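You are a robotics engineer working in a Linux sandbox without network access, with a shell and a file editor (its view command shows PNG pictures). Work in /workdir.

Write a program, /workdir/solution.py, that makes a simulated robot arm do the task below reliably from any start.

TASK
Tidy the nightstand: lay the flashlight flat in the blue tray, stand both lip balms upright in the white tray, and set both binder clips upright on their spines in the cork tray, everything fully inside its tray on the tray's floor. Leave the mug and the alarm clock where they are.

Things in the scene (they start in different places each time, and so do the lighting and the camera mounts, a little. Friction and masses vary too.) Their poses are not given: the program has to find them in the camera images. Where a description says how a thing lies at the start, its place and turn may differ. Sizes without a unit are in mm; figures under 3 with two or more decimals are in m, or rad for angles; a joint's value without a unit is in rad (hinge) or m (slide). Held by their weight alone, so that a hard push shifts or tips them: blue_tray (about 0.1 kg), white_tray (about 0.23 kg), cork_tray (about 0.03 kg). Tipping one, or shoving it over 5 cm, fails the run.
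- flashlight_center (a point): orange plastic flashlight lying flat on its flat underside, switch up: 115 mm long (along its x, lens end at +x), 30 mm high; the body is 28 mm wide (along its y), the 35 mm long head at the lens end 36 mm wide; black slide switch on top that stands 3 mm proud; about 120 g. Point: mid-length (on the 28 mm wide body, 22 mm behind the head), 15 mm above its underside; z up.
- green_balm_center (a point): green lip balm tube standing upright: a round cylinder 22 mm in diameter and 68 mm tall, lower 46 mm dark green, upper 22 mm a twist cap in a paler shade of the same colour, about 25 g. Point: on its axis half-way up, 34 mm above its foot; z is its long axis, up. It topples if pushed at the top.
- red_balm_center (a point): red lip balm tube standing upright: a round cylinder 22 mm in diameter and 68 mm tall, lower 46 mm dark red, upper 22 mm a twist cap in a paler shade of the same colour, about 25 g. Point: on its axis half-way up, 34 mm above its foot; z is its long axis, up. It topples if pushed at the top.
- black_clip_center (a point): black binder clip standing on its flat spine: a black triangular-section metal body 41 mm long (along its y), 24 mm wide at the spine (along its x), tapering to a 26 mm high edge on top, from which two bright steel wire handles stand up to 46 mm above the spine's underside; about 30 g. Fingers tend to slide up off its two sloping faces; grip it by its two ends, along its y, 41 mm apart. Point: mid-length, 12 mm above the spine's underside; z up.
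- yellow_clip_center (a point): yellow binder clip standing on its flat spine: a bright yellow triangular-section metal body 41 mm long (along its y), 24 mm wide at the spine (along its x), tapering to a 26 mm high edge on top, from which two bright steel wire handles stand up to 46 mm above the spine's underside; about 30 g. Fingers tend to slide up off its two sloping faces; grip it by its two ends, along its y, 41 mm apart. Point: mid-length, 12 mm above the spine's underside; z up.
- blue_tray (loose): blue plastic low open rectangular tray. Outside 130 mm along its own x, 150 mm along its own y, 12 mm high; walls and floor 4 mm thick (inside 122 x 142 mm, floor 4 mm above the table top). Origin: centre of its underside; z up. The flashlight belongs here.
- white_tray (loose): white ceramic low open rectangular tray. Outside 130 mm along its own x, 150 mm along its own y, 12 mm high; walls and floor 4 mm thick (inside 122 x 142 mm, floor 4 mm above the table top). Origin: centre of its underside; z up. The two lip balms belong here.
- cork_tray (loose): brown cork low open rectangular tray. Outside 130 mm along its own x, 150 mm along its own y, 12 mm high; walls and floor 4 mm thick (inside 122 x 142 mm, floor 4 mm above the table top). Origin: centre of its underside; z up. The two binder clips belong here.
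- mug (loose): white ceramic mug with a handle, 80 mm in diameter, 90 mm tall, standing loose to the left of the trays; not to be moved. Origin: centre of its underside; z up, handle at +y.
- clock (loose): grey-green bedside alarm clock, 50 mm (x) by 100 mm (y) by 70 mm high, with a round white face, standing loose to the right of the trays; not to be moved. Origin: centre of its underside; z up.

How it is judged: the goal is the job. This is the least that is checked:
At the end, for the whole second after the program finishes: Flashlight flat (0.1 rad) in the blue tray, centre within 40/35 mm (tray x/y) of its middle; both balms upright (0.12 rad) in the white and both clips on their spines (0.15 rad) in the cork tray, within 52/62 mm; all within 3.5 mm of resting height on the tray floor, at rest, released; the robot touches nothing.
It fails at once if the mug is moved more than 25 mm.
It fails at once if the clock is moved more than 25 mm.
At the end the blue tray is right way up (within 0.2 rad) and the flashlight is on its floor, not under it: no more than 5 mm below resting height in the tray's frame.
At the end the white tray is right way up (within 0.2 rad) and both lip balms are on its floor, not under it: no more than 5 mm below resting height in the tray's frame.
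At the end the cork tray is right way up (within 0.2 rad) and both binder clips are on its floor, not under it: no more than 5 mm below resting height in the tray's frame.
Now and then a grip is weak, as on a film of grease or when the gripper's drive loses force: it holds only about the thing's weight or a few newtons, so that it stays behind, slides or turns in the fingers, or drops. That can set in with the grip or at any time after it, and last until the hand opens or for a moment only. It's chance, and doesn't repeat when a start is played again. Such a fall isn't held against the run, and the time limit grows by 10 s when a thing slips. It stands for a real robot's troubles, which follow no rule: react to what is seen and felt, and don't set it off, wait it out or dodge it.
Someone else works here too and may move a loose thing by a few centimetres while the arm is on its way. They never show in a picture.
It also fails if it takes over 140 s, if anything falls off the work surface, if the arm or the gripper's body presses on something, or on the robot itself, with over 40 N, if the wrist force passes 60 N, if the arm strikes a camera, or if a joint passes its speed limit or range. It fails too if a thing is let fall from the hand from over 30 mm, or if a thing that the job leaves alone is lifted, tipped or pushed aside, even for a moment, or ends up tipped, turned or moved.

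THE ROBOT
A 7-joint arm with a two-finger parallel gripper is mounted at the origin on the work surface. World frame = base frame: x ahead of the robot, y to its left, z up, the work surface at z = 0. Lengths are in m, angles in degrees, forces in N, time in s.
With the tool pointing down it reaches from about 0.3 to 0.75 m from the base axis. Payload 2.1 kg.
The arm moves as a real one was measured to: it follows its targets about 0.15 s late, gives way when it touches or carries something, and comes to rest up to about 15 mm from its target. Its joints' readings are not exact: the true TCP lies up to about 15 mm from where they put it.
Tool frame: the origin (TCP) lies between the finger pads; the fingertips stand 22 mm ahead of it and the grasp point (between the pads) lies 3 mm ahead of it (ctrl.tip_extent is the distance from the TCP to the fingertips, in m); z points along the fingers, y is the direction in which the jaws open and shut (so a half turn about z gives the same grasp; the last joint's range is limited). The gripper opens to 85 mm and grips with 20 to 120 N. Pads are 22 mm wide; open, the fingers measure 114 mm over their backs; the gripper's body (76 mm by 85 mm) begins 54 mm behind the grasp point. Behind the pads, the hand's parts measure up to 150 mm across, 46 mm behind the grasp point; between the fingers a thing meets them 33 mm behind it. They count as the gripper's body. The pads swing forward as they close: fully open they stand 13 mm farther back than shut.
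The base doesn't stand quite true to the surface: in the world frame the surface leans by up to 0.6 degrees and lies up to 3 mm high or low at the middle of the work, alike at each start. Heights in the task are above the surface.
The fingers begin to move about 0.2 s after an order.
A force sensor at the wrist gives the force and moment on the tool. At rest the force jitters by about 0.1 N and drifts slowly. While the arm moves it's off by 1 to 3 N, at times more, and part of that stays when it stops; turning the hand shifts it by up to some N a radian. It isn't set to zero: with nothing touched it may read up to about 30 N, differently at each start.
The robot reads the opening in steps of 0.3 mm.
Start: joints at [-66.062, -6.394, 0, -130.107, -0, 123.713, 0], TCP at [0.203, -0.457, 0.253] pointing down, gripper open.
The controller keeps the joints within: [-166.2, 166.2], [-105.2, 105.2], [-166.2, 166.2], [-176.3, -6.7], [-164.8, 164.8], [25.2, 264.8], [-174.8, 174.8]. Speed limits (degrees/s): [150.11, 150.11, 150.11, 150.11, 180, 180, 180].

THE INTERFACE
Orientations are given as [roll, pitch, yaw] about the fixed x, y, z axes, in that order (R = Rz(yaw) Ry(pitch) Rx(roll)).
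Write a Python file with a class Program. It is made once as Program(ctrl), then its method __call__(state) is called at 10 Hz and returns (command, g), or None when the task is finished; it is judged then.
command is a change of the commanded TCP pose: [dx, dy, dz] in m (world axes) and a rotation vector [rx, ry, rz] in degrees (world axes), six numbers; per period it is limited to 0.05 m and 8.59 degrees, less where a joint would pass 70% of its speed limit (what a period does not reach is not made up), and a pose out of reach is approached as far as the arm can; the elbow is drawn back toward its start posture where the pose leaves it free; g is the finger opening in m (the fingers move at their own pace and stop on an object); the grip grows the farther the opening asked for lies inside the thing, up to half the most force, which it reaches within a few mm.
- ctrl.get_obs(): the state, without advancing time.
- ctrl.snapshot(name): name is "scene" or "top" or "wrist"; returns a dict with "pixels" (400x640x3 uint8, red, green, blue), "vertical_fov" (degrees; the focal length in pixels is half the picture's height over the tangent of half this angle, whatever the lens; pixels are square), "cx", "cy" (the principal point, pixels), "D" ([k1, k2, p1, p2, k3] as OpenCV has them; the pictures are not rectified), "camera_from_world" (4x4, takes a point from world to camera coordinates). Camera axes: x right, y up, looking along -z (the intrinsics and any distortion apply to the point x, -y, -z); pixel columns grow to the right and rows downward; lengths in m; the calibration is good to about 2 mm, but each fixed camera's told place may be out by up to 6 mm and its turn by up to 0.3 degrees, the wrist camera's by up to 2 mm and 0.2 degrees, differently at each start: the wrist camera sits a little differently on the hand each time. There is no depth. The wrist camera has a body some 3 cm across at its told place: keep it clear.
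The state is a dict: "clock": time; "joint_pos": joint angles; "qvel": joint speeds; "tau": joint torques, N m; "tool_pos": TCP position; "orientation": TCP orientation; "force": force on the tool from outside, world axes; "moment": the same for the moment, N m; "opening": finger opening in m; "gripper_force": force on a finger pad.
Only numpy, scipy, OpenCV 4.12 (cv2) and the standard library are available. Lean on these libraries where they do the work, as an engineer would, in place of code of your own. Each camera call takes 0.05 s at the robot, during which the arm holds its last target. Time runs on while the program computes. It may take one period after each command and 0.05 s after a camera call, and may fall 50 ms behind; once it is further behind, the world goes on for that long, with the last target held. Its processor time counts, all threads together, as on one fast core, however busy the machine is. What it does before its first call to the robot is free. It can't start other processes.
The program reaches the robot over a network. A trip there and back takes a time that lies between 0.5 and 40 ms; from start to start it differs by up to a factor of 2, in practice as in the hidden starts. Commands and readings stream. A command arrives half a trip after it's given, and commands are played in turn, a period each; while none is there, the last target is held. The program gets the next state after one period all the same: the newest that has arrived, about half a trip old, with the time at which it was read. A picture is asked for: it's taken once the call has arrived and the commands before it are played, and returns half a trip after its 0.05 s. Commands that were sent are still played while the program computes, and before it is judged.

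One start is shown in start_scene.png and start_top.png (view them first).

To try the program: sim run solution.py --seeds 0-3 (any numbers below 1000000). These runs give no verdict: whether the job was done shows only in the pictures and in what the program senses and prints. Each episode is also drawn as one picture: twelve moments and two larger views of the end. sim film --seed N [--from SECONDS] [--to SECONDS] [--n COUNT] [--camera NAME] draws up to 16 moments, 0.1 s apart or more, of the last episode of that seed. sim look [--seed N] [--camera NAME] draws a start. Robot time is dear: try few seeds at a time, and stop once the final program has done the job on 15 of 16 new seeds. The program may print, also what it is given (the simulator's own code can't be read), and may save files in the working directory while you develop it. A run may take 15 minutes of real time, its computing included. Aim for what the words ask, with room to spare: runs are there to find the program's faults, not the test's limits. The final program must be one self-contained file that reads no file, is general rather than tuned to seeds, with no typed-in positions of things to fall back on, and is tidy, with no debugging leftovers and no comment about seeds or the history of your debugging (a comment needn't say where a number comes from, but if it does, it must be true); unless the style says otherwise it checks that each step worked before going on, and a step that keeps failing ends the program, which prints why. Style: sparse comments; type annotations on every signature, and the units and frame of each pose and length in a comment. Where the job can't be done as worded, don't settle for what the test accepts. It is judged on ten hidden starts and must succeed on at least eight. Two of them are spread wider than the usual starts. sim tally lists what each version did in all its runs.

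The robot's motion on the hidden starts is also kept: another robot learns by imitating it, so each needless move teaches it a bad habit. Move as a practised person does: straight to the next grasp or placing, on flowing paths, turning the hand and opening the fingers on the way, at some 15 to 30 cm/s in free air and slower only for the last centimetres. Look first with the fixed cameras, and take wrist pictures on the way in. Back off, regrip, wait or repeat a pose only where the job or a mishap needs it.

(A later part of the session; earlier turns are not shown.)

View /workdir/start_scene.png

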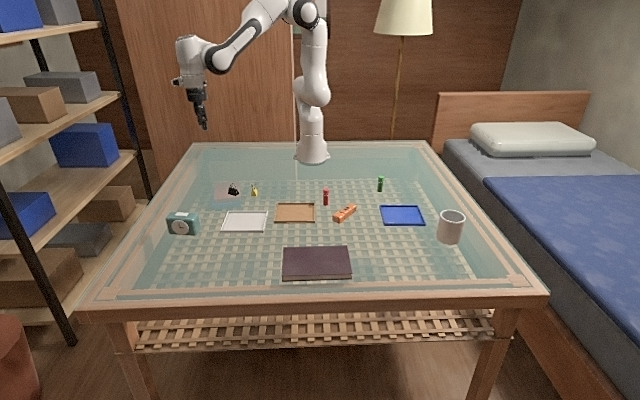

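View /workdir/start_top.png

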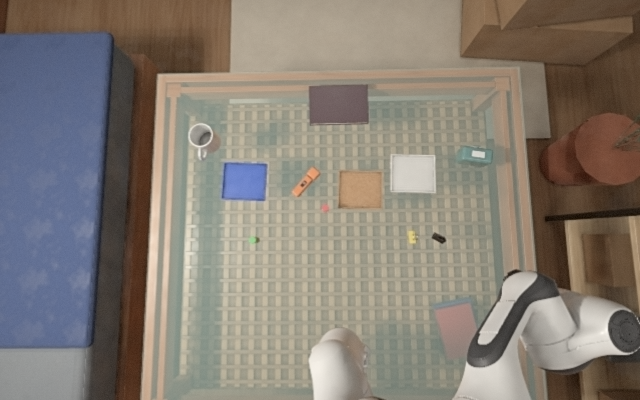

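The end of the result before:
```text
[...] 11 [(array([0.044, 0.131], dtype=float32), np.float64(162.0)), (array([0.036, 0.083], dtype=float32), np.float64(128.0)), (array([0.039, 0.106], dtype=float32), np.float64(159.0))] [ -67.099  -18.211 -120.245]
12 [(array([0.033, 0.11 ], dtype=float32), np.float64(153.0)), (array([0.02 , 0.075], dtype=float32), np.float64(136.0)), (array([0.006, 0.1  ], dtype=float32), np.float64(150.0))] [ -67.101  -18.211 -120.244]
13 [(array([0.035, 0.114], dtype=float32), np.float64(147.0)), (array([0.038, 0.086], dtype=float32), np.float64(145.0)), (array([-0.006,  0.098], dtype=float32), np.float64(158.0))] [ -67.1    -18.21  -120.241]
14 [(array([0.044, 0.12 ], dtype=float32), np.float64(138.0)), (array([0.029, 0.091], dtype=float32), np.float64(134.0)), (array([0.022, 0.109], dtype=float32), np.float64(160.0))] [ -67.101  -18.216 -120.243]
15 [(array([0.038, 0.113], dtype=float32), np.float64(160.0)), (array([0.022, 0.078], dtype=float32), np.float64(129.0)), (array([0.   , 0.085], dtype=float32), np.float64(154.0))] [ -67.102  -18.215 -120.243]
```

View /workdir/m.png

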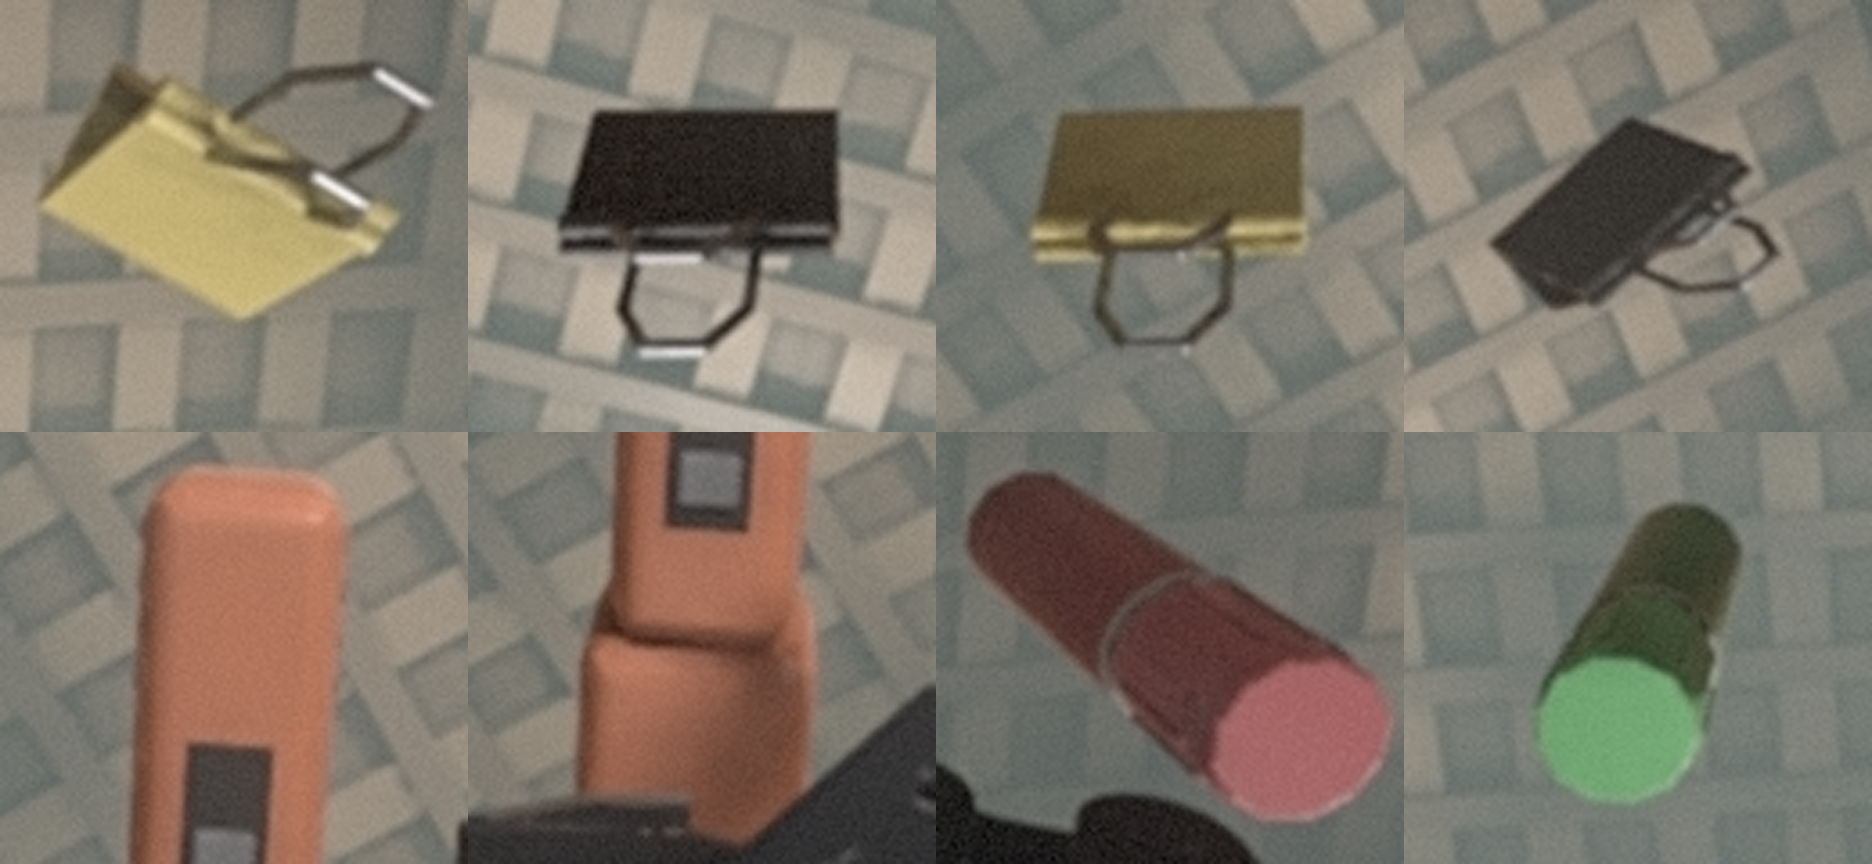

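```bash
cd /workdir; mkdir -p src; cat > src/a_vision.py <<'E'
"""Tidy the nightstand: flashlight, lip balms and binder clips, each into its tray.

Lengths are in m, angles in rad, forces in N and times in s unless a comment says otherwise.
A pose is a 4x4 matrix that takes a body's own frame to the world (base) frame.
"""
from __future__ import annotations

import itertools
from collections.abc import Callable, Generator, Iterator, Sequence
from typing import Any, NamedTuple

import cv2
import numpy as np
from numpy.typing import ArrayLike
from scipy.interpolate import BSpline
from scipy.optimize import least_squares
from scipy.spatial.transform import Rotation

cv2.setNumThreads(1)

Array = np.ndarray
UP = np.array([0.0, 0.0, 1.0])
SEARCH_AREA = ((0.20, 0.85), (-0.60, 0.60))  # world x and y ranges, m


# ---------------------------------------------------------------- geometry

def make_pose(position: ArrayLike = (0, 0, 0), rotvec: ArrayLike = (0, 0, 0)) -> Array:
    pose = np.eye(4)
    pose[:3, :3] = cv2.Rodrigues(np.asarray(rotvec, float))[0]
    pose[:3, 3] = position
    return pose


def moved(pose: Array, shift: ArrayLike = (0, 0, 0), yaw: float = 0.0) -> Array:
    """The pose shifted along the world axes (m) and turned about its own vertical (rad)."""
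    out = make_pose(rotvec=yaw * UP) @ pose
    out[:3, 3] = pose[:3, 3] + shift
    return out


def transform(pose: Array, points: Array) -> Array:
    return points @ pose[:3, :3].T + pose[:3, 3]


def wrap(angle: float, period: float = 2 * np.pi) -> float:
    return (angle + period / 2) % period - period / 2


def yaw_between(start: Array, end: Array) -> float:
    """The turn about the world's vertical (rad) that takes one pose nearest to the other."""
    turn = end[:3, :3] @ start[:3, :3].T
    return float(np.arctan2(turn[1, 0] - turn[0, 1], turn[0, 0] + turn[1, 1]))


def box(xs: Sequence[float], ys: Sequence[float], zs: Sequence[float], fillet: float = 0.0) -> Array:
    """Corner points of a box given by its ranges (m), with its edges rounded by `fillet` (m)."""
    corners = np.array(list(itertools.product(xs, ys, zs)), float)
    if not fillet:
        return corners
    outward = np.sign(corners - corners.mean(0))
    fan = np.array(list(itertools.product((0.0, 1.0), repeat=3))[1:])
    fan /= np.linalg.norm(fan, axis=1, keepdims=True)
    return (corners[:, None] + fillet * outward[:, None] * (fan - 1)).reshape(-1, 3)


def cylinder(radius: float, zs: Sequence[float]) -> Array:
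    angles = np.linspace(0, 2 * np.pi, 20, endpoint=False)
    return np.array([(radius * np.cos(a), radius * np.sin(a), z) for a in angles for z in zs])


# ---------------------------------------------------------------- the things

class Shape:
    """A union of convex parts (points in the thing's own frame, m) and the ways it can lie."""

    def __init__(self, parts: list[Array], symmetry: float, falls: Sequence[ArrayLike] = ()) -> None:
        self.parts = parts
        self.points = np.vstack(parts)
        self.symmetry = symmetry  # turn about z that maps it onto itself, rad; 0 if round
        self.rests = [make_pose(rotvec=r) for r in [(0, 0, 0), *falls]]  # on z = 0, upright first
        for rest in self.rests:
            rest[2, 3] = -transform(rest, self.points)[:, 2].min()


QUARTER = np.pi / 2
FLASHLIGHT = Shape([box((-0.0575, 0.026), (-0.014, 0.014), (-0.015, 0.015), 0.005),
                    box((0.0225, 0.0575), (-0.018, 0.018), (-0.015, 0.015), 0.005)],
                   2 * np.pi, [(QUARTER, 0, 0), (-QUARTER, 0, 0)])
BALM = Shape([cylinder(0.011, (-0.034, 0.034))], 0.0, [(0, QUARTER, 0)])
CLIP = Shape([np.vstack([box((-0.012, 0.012), (-0.0205, 0.0205), (-0.012, -0.011)),
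                         box((-0.0035, 0.0035), (-0.0205, 0.0205), (0.014,))])],
             np.pi, [(0, 1.66, 0)])
TRAY = Shape([box((-0.065, 0.065), (-0.075, 0.075), (0, 0.012))], np.pi)
CLOCK = Shape([box((-0.025, 0.025), (-0.05, 0.05), (0, 0.07))], np.pi)
MUG = Shape([cylinder(0.068, (0, 0.09))], 0.0)  # wide enough to cover the handle on any side
TRAY_INSIDE = np.array([0.061, 0.071])  # half sizes along the tray's x and y, m
TRAY_FLOOR = 0.004  # above the tray's underside, m


class Thing:
    def __init__(self, name: str, colour: str, shape: Shape, tray: Thing | None = None) -> None:
        self.name, self.colour, self.shape, self.tray = name, colour, shape, tray
        self.pose = np.eye(4)  # world frame; set from the pictures

    def outline(self) -> Array:
        return transform(self.pose, self.shape.points)

    def upright(self) -> bool:
        return bool(self.pose[2, 2] > 0.95)


# ---------------------------------------------------------------- vision

class View:
    """One calibrated picture. `hand` lists convex parts (world points, m) that block the view."""

    def __init__(self, shot: dict[str, Any], hand: Sequence[Array] = ()) -> None:
        self.rgb = shot["pixels"].astype(np.float32)
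        self.size = self.rgb.shape[:2]
        self.focal = self.size[0] / 2 / np.tan(np.radians(shot["vertical_fov"]) / 2)
        self.matrix = np.array([[self.focal, 0, shot["cx"]], [0, self.focal, shot["cy"]], [0, 0, 1]])
        self.distortion = np.asarray(shot["D"], float)
        self.from_world = np.diag([1.0, -1, -1, 1]) @ shot["camera_from_world"]  # OpenCV's axes
        self.pose = np.linalg.inv(self.from_world)
        self.grey = cv2.cvtColor(self.rgb, cv2.COLOR_RGB2GRAY)
        self.level = float(np.median(self.grey[100:240:4, 160:480:4]))
        red, green, blue = cv2.split(cv2.log(cv2.GaussianBlur(self.rgb, (3, 3), 0.8) + 4))
        self.redness, self.yellowness = red - green, green - blue
        self.chroma, self.hue = cv2.cartToPolar(self.redness, self.yellowness, angleInDegrees=True)
        self.hidden = self.paint(hand)

    def project(self, points: Array) -> Array:
        local = transform(self.from_world, points)
        local[:, 2] = np.maximum(local[:, 2], 0.01)
        return cv2.projectPoints(local, np.zeros(3), np.zeros(3), self.matrix, self.distortion)[0][:, 0]

    def on_plane(self, pixels: ArrayLike, height: float) -> Array:
        """World points (m) where the pixels' rays meet the level plane z = height."""
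        flat = cv2.undistortPoints(np.asarray(pixels, float).reshape(-1, 1, 2), self.matrix, self.distortion)
        rays = np.c_[flat[:, 0], np.ones(len(flat))] @ self.pose[:3, :3].T
        return self.pose[:3, 3] + rays * (height - self.pose[2, 3]) / np.minimum(rays[:, 2:], -1e-3)

    def scale(self, pose: Array) -> float:
        """Pixels per m at the pose."""
        return self.focal / max((self.from_world @ pose)[2, 3], 0.05)

    def paint(self, parts: Sequence[Array]) -> Array:
        canvas = np.zeros(self.size, np.uint8)
        for part in parts:
            hull = cv2.convexHull(np.round(16 * self.project(part).clip(-4000, 4000)).astype(np.int32))
            cv2.fillConvexPoly(canvas, hull, 1, shift=4)
        return canvas

    def mask(self, colour: str) -> Array:
        a, b, chroma, hue = self.redness, self.yellowness, self.chroma, self.hue  # hue in degrees
        rules: dict[str, Callable[[], Array]] = {
            "red": lambda: (chroma > 0.27) & ((hue < 19) | (hue > 340)),
            "orange": lambda: (a > 0.31) & (hue > 20) & (hue < 48),
            "cork": lambda: (a > 0.145) & (a < 0.34) & (b > 0.15) & (hue < 60),
            "yellow": lambda: (chroma > 0.27) & (hue > 62) & (hue < 92),
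            "green": lambda: (b > 0.21) & (hue > 96) & (hue < 155),
            "teal": lambda: (a < -0.105) & (b < 0.15) & (b > -0.05),
            "blue": lambda: b < -0.18,
            "white": lambda: (chroma < 0.13) & (self.grey > 0.55 * self.level)
            & (a - b + 0.06 * np.clip(self.grey / self.level - 1, -0.1, 0.3) > -0.028),
            "black": lambda: (chroma < 0.27) & (self.grey < 0.58 * self.level),
        }
        return cv2.medianBlur(rules[colour]().astype(np.uint8), 3) & (1 - self.hidden)


class Edges(NamedTuple):
    """Outline points (thing's frame, m) matched to pixels, with the outline's normals there."""
    view: View
    points: Array
    normals: Array
    pixels: Array


class Sighting(NamedTuple):
    pose: Array  # world frame
    score: float
    edges: Edges


def sample(image: Array, pixels: Array, outside: float = 0.0) -> Array:
    return cv2.remap(image, pixels.astype(np.float32), None, cv2.INTER_LINEAR, borderValue=outside)


def silhouette(view: View, shape: Shape, pose: Array) -> tuple[Array, Array]:
    """Points along the outline (thing's frame, m) and their outward normals in the picture."""
    rims = []
    for part in shape.parts:
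        pixels = view.project(transform(pose, part)).astype(np.float32)
        order = cv2.convexHull(pixels, returnPoints=False)[:, 0]
        order = np.r_[order, order[0]]
        rims.append((part[order], pixels[order]))
    points, normals = [], []
    for corners, pixels in rims:
        sides = np.diff(pixels, axis=0)
        lengths = np.linalg.norm(sides, axis=1) + 1e-6
        marks = (np.arange(64) + 0.5) / 64 * lengths.sum()
        along, side = np.modf(np.interp(marks, np.r_[0, np.cumsum(lengths)], np.arange(len(pixels))))
        along, side = along[:, None], side.astype(int)
        free = [all(cv2.pointPolygonTest(other, tuple(spot), True) < -1 for _, other in rims if other is not pixels)
                for spot in pixels[side] + along * sides[side]]
        points.append((corners[side] * (1 - along) + corners[side + 1] * along)[free])
        normals.append((sides[:, ::-1] * (1, -1) / lengths[:, None])[side][free])
    return np.vstack(points), np.vstack(normals)


def match_edges(view: View, mask: Array, shape: Shape, pose: Array, reach: int, sharp: bool) -> Edges:
    """Look up to `reach` pixels across the outline for the colour's border, or the crisp edge at it."""
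    points, normals = silhouette(view, shape, pose)
    centres = view.project(transform(pose, points))
    width = max(2, reach // 3)
    steps = np.arange(-reach - width, reach + width + 1.0)
    lines = centres[:, None] + steps[:, None] * normals[:, None]
    kernel = np.r_[np.ones(width), 0, -np.ones(width)][None] / width
    border = cv2.filter2D(sample(mask * 255, lines) / 255, -1, kernel, borderType=cv2.BORDER_REPLICATE)
    border *= 1 - cv2.dilate(sample(view.hidden, lines, 1), np.ones((1, 2 * width + 3), np.uint8))
    strength = border.clip(0) * np.exp(-0.5 * (steps / reach) ** 2)
    if sharp:
        slope = np.linalg.norm(np.gradient(sample(view.rgb, lines), axis=1), axis=2)
        strength = slope * np.minimum(1, 3 * strength)
    rows, peak = np.arange(len(lines)), strength[:, 1:-1].argmax(1) + 1
    before, at, after = (strength[rows, peak + k] for k in (-1, 0, 1))
    offsets = steps[peak] + np.clip((after - before) / (4 * at - 2 * before - 2 * after + 1e-6), -0.5, 0.5)
    good = border.max(1) > 0.55
    return Edges(view, points[good], normals[good], (centres + offsets[:, None] * normals)[good])


def solve_pose(pose: Array, matches: Sequence[Edges], height: float, height_spread: float) -> Array:
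    """Shift and turn the pose onto the matched edges; its world z is held to height +- spread (m)."""
    def residuals(x: Array) -> Array:  # mm, mm, mm, degrees
        trial = moved(pose, x[:3] / 1000, np.radians(x[3]))
        gaps = [((e.view.project(transform(trial, e.points)) - e.pixels) * e.normals).sum(1) for e in matches]
        return np.concatenate([*gaps, np.full(16, 0.3 * (trial[2, 3] - height) / height_spread), 0.02 * x])

    x = least_squares(residuals, np.full(4, 1.0), loss="soft_l1", f_scale=0.7, x_scale=10, ftol=1e-2, max_nfev=10).x
    return moved(pose, x[:3] / 1000, np.radians(x[3]))


def overlap(view: View, mask: Array, shape: Shape, pose: Array) -> float:
    """How well the colour fills the visible silhouette and stops at its border, 0 to 1."""
    body = view.paint([transform(pose, part) for part in shape.parts])
    rim = int(np.clip(0.008 * view.scale(pose), 3, 12))
    x, y, w, h = cv2.boundingRect(body)
    crop = np.s_[max(y - rim, 0):y + h + rim, max(x - rim, 0):x + w + rim]
    near = cv2.dilate(body[crop], np.ones((2 * rim + 1,) * 2, np.uint8)) & mask[crop]
    visible = body[crop] & (1 - view.hidden[crop])
    return float((visible & near).sum() / max((visible | near).sum(), 0.4 * body[crop].sum(), 1))


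def fit(view: View, mask: Array, shape: Shape, pose: Array, height_spread: float) -> Sighting | None:
    height = pose[2, 3]
    for reach, sharp in ((0.2 * np.ptp(shape.points), False), (0.006, False), (0.002, True)):  # m
        edges = match_edges(view, mask, shape, pose, max(3, int(reach * view.scale(pose))), sharp)
        if len(edges.points) < 16:
            return None
        pose = solve_pose(pose, [edges], height, height_spread if sharp else 0.0002)
    return Sighting(pose, overlap(view, mask, shape, pose), edges)


def blob_poses(view: View, mask: Array, shape: Shape, rest: Array, radius: float) -> Iterator[Array]:
    """Rough poses, lying like `rest` and within `radius` (m) of it, that could explain the mask's blobs."""
    middle = transform(rest, shape.points)[:, 2].mean()
    blobs = cv2.findContours(mask, cv2.RETR_EXTERNAL, cv2.CHAIN_APPROX_SIMPLE)[0]
    sizes = np.sort(np.ptp(shape.points, axis=0))
    period = shape.symmetry if rest[2, 2] > 0.95 else 2 * np.pi
    for blob in blobs:
        centre, (w, h), _ = cv2.minAreaRect(blob)
        if w * h < 8:
            continue
        spot = view.on_plane(centre, middle)[0]
        shift = np.r_[spot[:2] - rest[:2, 3], 0]
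        area = (w + 1) * (h + 1) / view.scale(moved(rest, shift)) ** 2
        if (np.linalg.norm(shift) < radius and 0.25 * sizes[1] ** 2 < area < 3 * sizes[1] * sizes[2]
                and all(low < value < high for value, (low, high) in zip(spot, SEARCH_AREA))):
            angle = np.radians(cv2.minAreaRect(view.on_plane(blob, middle)[:, :2].astype(np.float32))[2])
            level_axis = rest[:2, np.abs(rest[2, :3]).argmin()]
            angle -= np.arctan2(level_axis[1], level_axis[0])
            for turn in np.arange(0, max(period, 0.1), QUARTER):
                yield moved(rest, shift, wrap(angle + turn, period) if period else 0.0)


def locate(view: View, thing: Thing, guess: Array, radius: float, height_spread: float = 0.0002) -> Sighting | None:
    """Find the thing lying as in the guessed pose (world), within `radius` (m) of it."""
    mask = view.mask(thing.colour)
    thin = max(1, int(0.003 * view.scale(guess)))
    solid = cv2.morphologyEx(mask, cv2.MORPH_OPEN, np.ones((thin, thin), np.uint8))
    solid = cv2.morphologyEx(solid, cv2.MORPH_CLOSE, np.ones((thin + 2, thin + 2), np.uint8))
    starts = [guess, *blob_poses(view, solid, thing.shape, guess, radius)]
    starts.sort(key=lambda pose: -overlap(view, mask, thing.shape, pose))
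    best = None
    for start in starts[:2]:
        found = fit(view, mask, thing.shape, start, height_spread)
        if found and found.score > (best.score if best else 0.45):
            best = found
            if start is guess and found.score > 0.7:
                break
    return best


def find_mug(view: View) -> Array:
    """The mug's pose (world), from its bright rim in a picture taken from above."""
    height, radius, cell = 0.09, 0.038, 0.003  # m
    xs, ys = (np.arange(low, high, cell) for low, high in SEARCH_AREA)
    corners = np.float32([(0, 0), (len(ys), 0), (0, len(xs)), (len(ys), len(xs))])
    pixels = view.project(np.c_[corners[:, ::-1] * cell + (xs[0], ys[0]), np.full(4, height)])
    warp = cv2.getPerspectiveTransform(pixels.astype(np.float32), corners)
    plan = cv2.warpPerspective(view.grey, warp, (len(ys), len(xs)))
    gap = np.hypot(*np.mgrid[-17:18, -17:18]) - radius / cell
    ring = np.exp(-0.5 * gap ** 2) - 0.5 * np.exp(-0.125 * gap ** 2)
    column, row = cv2.minMaxLoc(cv2.filter2D(plan, -1, ring))[3]
    return make_pose((xs[row], ys[column], 0))


def make_things() -> list[Thing]:
    blue, white, cork = (Thing(f"{colour} tray", colour, TRAY) for colour in ("blue", "white", "cork"))
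    return [blue, white, cork, Thing("clock", "teal", CLOCK), Thing("mug", "white", MUG),
            Thing("flashlight", "orange", FLASHLIGHT, blue),
            Thing("green balm", "green", BALM, white), Thing("red balm", "red", BALM, white),
            Thing("black clip", "black", CLIP, cork), Thing("yellow clip", "yellow", CLIP, cork)]
E
cat > t_top.py <<'E'
import sys,pickle,time; sys.path.insert(0,'src')
from a_vision import *
def draw(im,v,shape,pose,k=1,col=(0,0,255)):
    for p in shape.parts:
        h=cv2.convexHull(np.round(16*((v.project(transform(pose,p))+.5)*k-.5)).astype(np.int32)); cv2.polylines(im,[h],True,col,1,cv2.LINE_AA,4)
if __name__=='__main__':
  ims=[]
  for s in range(16):
    d=pickle.load(open(f'data/start_{s}.pkl','rb')); t0=time.time(); v=View(d['top']); v2=View(d['scene']);out=[]
    im=cv2.resize(d['top']['pixels'][...,::-1],None,fx=1.4,fy=1.4)
    for t in make_things():
        if t.shape is MUG: draw(im,v,MUG,find_mug(v),1.4); continue
        f=locate(v,t,moved(t.shape.rests[0],(.5,0,0)),9)
        if f:
            draw(im,v,t.shape,f.pose,1.4); g=locate(v2,t,f.pose,.05)
            out.append('%s %.2f/%s'%(t.colour[:3],f.score,'%.2f %2.0f'%(g.score,1e3*np.linalg.norm((g.pose-f.pose)[:2,3])) if g else '-------'))
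        else: out.append(t.colour+' NONE')
    print(s,*out,'%.2f'%(time.time()-t0)); ims.append(im[130:370,210:730])
  cv2.imwrite('m.png',np.vstack([np.hstack(ims[i:i+4]) for i in range(0,16,4)]))
E
python3 t_top.py
cat > t_wr.py <<'E'
from t_top import *
np.set_printoptions(precision=1,suppress=True,linewidth=200)
log,pics=pickle.load(open('data/probe1.pkl','rb'))
v=View(pics[0][1]);T={}
for t in make_things():
    if t.shape is not MUG: t.pose=locate(v,t,moved(t.shape.rests[0],(.5,0,0)),9).pose; T[t.colour]=t
def tp(st): return make_pose(st['tool_pos'],Rotation.from_euler('xyz',st['orientation'],degrees=True).as_rotvec())
mount=pics[1][1]['camera_from_world']@tp(pics[1][3])
def hand(w):
    tip=.022-.013*(w/.085)**3
    P=[box((-.038,.038),(-.06,.06),(-.07,-.058)),box((-.02,.02),(-.075,.075),(-.06,-.04))]
    for s in(1,-1):
        P+=[box((-.014,.014),(s*(w/2-.003),s*(w/2+.012)),(-.02,tip+.002)),box((-.02,.02),(s*(w/2-.003),s*(w/2+.036)),(-.05,tip-.038)),
        np.vstack([box((-.022,.022),(s*(w/2-.004),),(tip-.04,)),box((-.022,.022),(s*.002,s*.075),(-.06,))])]
    return P
N=dict(fl='orange',yel='yellow',blk='black');ims=[]
for tag,p,a,b in pics[1:]:
    k=tag.split('_')[0];k=N.get(k,k)
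    if k[:2]=='g0':k='cork'
    if k not in T: continue
    tool=np.linalg.inv(p['camera_from_world'])@mount
    t0=time.time();v=View(p,[transform(tool,x) for x in hand(b['opening'])]);t=T[k];f=locate(v,t,t.pose,.08,.01);dt=time.time()-t0
    print(tag,'z %.0f'%(tool[2,3]*1e3),f and ((f.pose-t.pose)[:3,3]*1e3,'%.1f %.2f'%(np.degrees(yaw_between(t.pose,f.pose)),f.score),len(f.edges.points)),'%.0f ms'%(dt*1e3))
    if '_mv' not in tag:
        im=p['pixels'][...,::-1].copy(); im[v.hidden>0]+=np.uint8([50,0,0]); m=v.mask(k)>0; im[m]=im[m]//2+np.uint8([0,100,100])
        if f: draw(im,v,t.shape,f.pose)
        ims.append(im[60:,60:540])
cv2.imwrite('m2.png',np.vstack([np.hstack(ims[i:i+4]) for i in range(1,21,4)]))
E
python3 t_wr.py
```

View /workdir/m.png

View /workdir/m2.png

```text
0 blu 0.91/0.87 21 whi 0.66/0.67 49 cor 0.89/0.85 22 tea 0.45/------- ora 0.49/------- gre 0.75/0.62 29 red 0.65/0.56 26 bla 0.56/------- yel 0.71/0.55 25 0.77
1 blu 0.91/0.92 13 whi 0.78/0.88 11 cor 0.90/0.91 16 teal NONE ora 0.66/0.71 15 gre 0.88/0.87 13 red 0.45/0.85 10 black NONE yel 0.82/0.88 17 0.64
2 blu 0.92/0.86  5 whi 0.97/0.85 24 cor 0.95/0.90  8 teal NONE ora 0.58/0.57  8 gre 0.86/0.77  6 red 0.52/0.57  5 bla 0.62/0.56  8 yel 0.83/0.66  9 0.72
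3 blu 0.91/0.86  4 whi 0.81/0.68 16 cor 0.91/0.87  4 tea 0.50/------- ora 0.56/0.61  5 gre 0.87/0.86  7 red 0.46/------- bla 0.49/------- yel 0.86/0.81  2 0.71
4 blu 0.89/0.82  7 whi 0.92/0.85 28 cor 0.90/0.88  8 teal NONE ora 0.65/0.65 15 gre 0.68/0.70  6 red 0.61/0.66  8 bla 0.56/0.63  9 yel 0.58/------- 0.72
5 blu 0.93/0.93  3 whi 0.84/0.92 11 cor 0.89/0.89  9 teal NONE ora 0.64/0.69  1 gre 0.83/0.87  9 red 0.49/0.70  8 bla 0.46/0.60 17 yel 0.75/0.60 10 0.73
6 blu 0.88/0.82  2 whi 0.95/0.79 12 cor 0.86/0.83  5 teal NONE orange NONE gre 0.81/0.70  2 red 0.48/------- bla 0.67/------- yel 0.69/0.77  1 0.60
7 blu 0.93/0.87 10 whi 0.85/0.55 12 cor 0.90/0.89 13 teal NONE ora 0.56/0.53 12 gre 0.74/------- red NONE black NONE yel 0.70/0.75 20 0.61
8 blu 0.90/0.79  7 whi 0.95/0.73 13 cor 0.87/0.79 12 teal NONE ora 0.54/------- gre 0.90/0.71 10 red 0.65/0.47 13 bla 0.65/------- yel 0.86/------- 0.68
9 blu 0.87/0.84  8 whi 0.94/0.88 23 cor 0.95/0.91 11 teal NONE ora 0.70/0.70 11 gre 0.84/0.85 10 red 0.54/0.65  5 bla 0.47/0.53 35 yel 0.74/0.55  6 0.81
10 blu 0.92/0.86  5 whi 0.94/0.77  9 cor 0.89/0.84  8 teal NONE ora 0.57/0.47  3 gre 0.66/0.57  9 red 0.51/------- bla 0.52/0.67  6 yel 0.83/0.53  5 0.71
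11 blu 0.93/0.91  8 whi 0.92/0.90  6 cor 0.90/0.89  6 teal NONE ora 0.65/0.75  8 gre 0.85/0.83  5 red 0.48/0.74  8 black NONE yel 0.86/0.73 10 0.50
12 blu 0.91/0.87 13 whi 0.94/0.91  1 cor 0.94/0.90  9 teal NONE ora 0.58/0.59  6 gre 0.75/0.74 18 red 0.64/0.85  5 bla 0.52/------- yel 0.68/0.71 19 0.57
13 blu 0.92/0.90  8 whi 0.94/0.76 14 cor 0.89/0.86 11 teal NONE orange NONE gre 0.74/0.78 10 red 0.53/0.61  2 bla 0.59/------- yel 0.82/0.74 16 0.55
14 blu 0.89/0.83  5 whi 0.96/0.82 16 cor 0.92/0.87  1 teal NONE ora 0.69/0.63  3 gre 0.72/0.65 12 red 0.67/0.54  4 bla 0.59/------- yel 0.89/0.51  2 0.66
15 blu 0.91/0.91  5 whi 0.95/0.95  8 cor 0.88/0.85  7 teal NONE ora 0.53/0.71  2 gre 0.58/0.79 14 red 0.51/0.66 15 bla 0.54/------- yel 0.62/0.80  4 0.59
Traceback (most recent call last):
  File "/workdir/t_wr.py", line 6, in <module>
    if t.shape is not MUG: t.pose=locate(v,t,moved(t.shape.rests[0],(.5,0,0)),9).pose; T[t.colour]=t
                                  ^^^^^^^^^^^^^^^^^^^^^^^^^^^^^^^^^^^^^^^^^^^^^^^^^^^
AttributeError: 'NoneType' object has no attribute 'pose'
```

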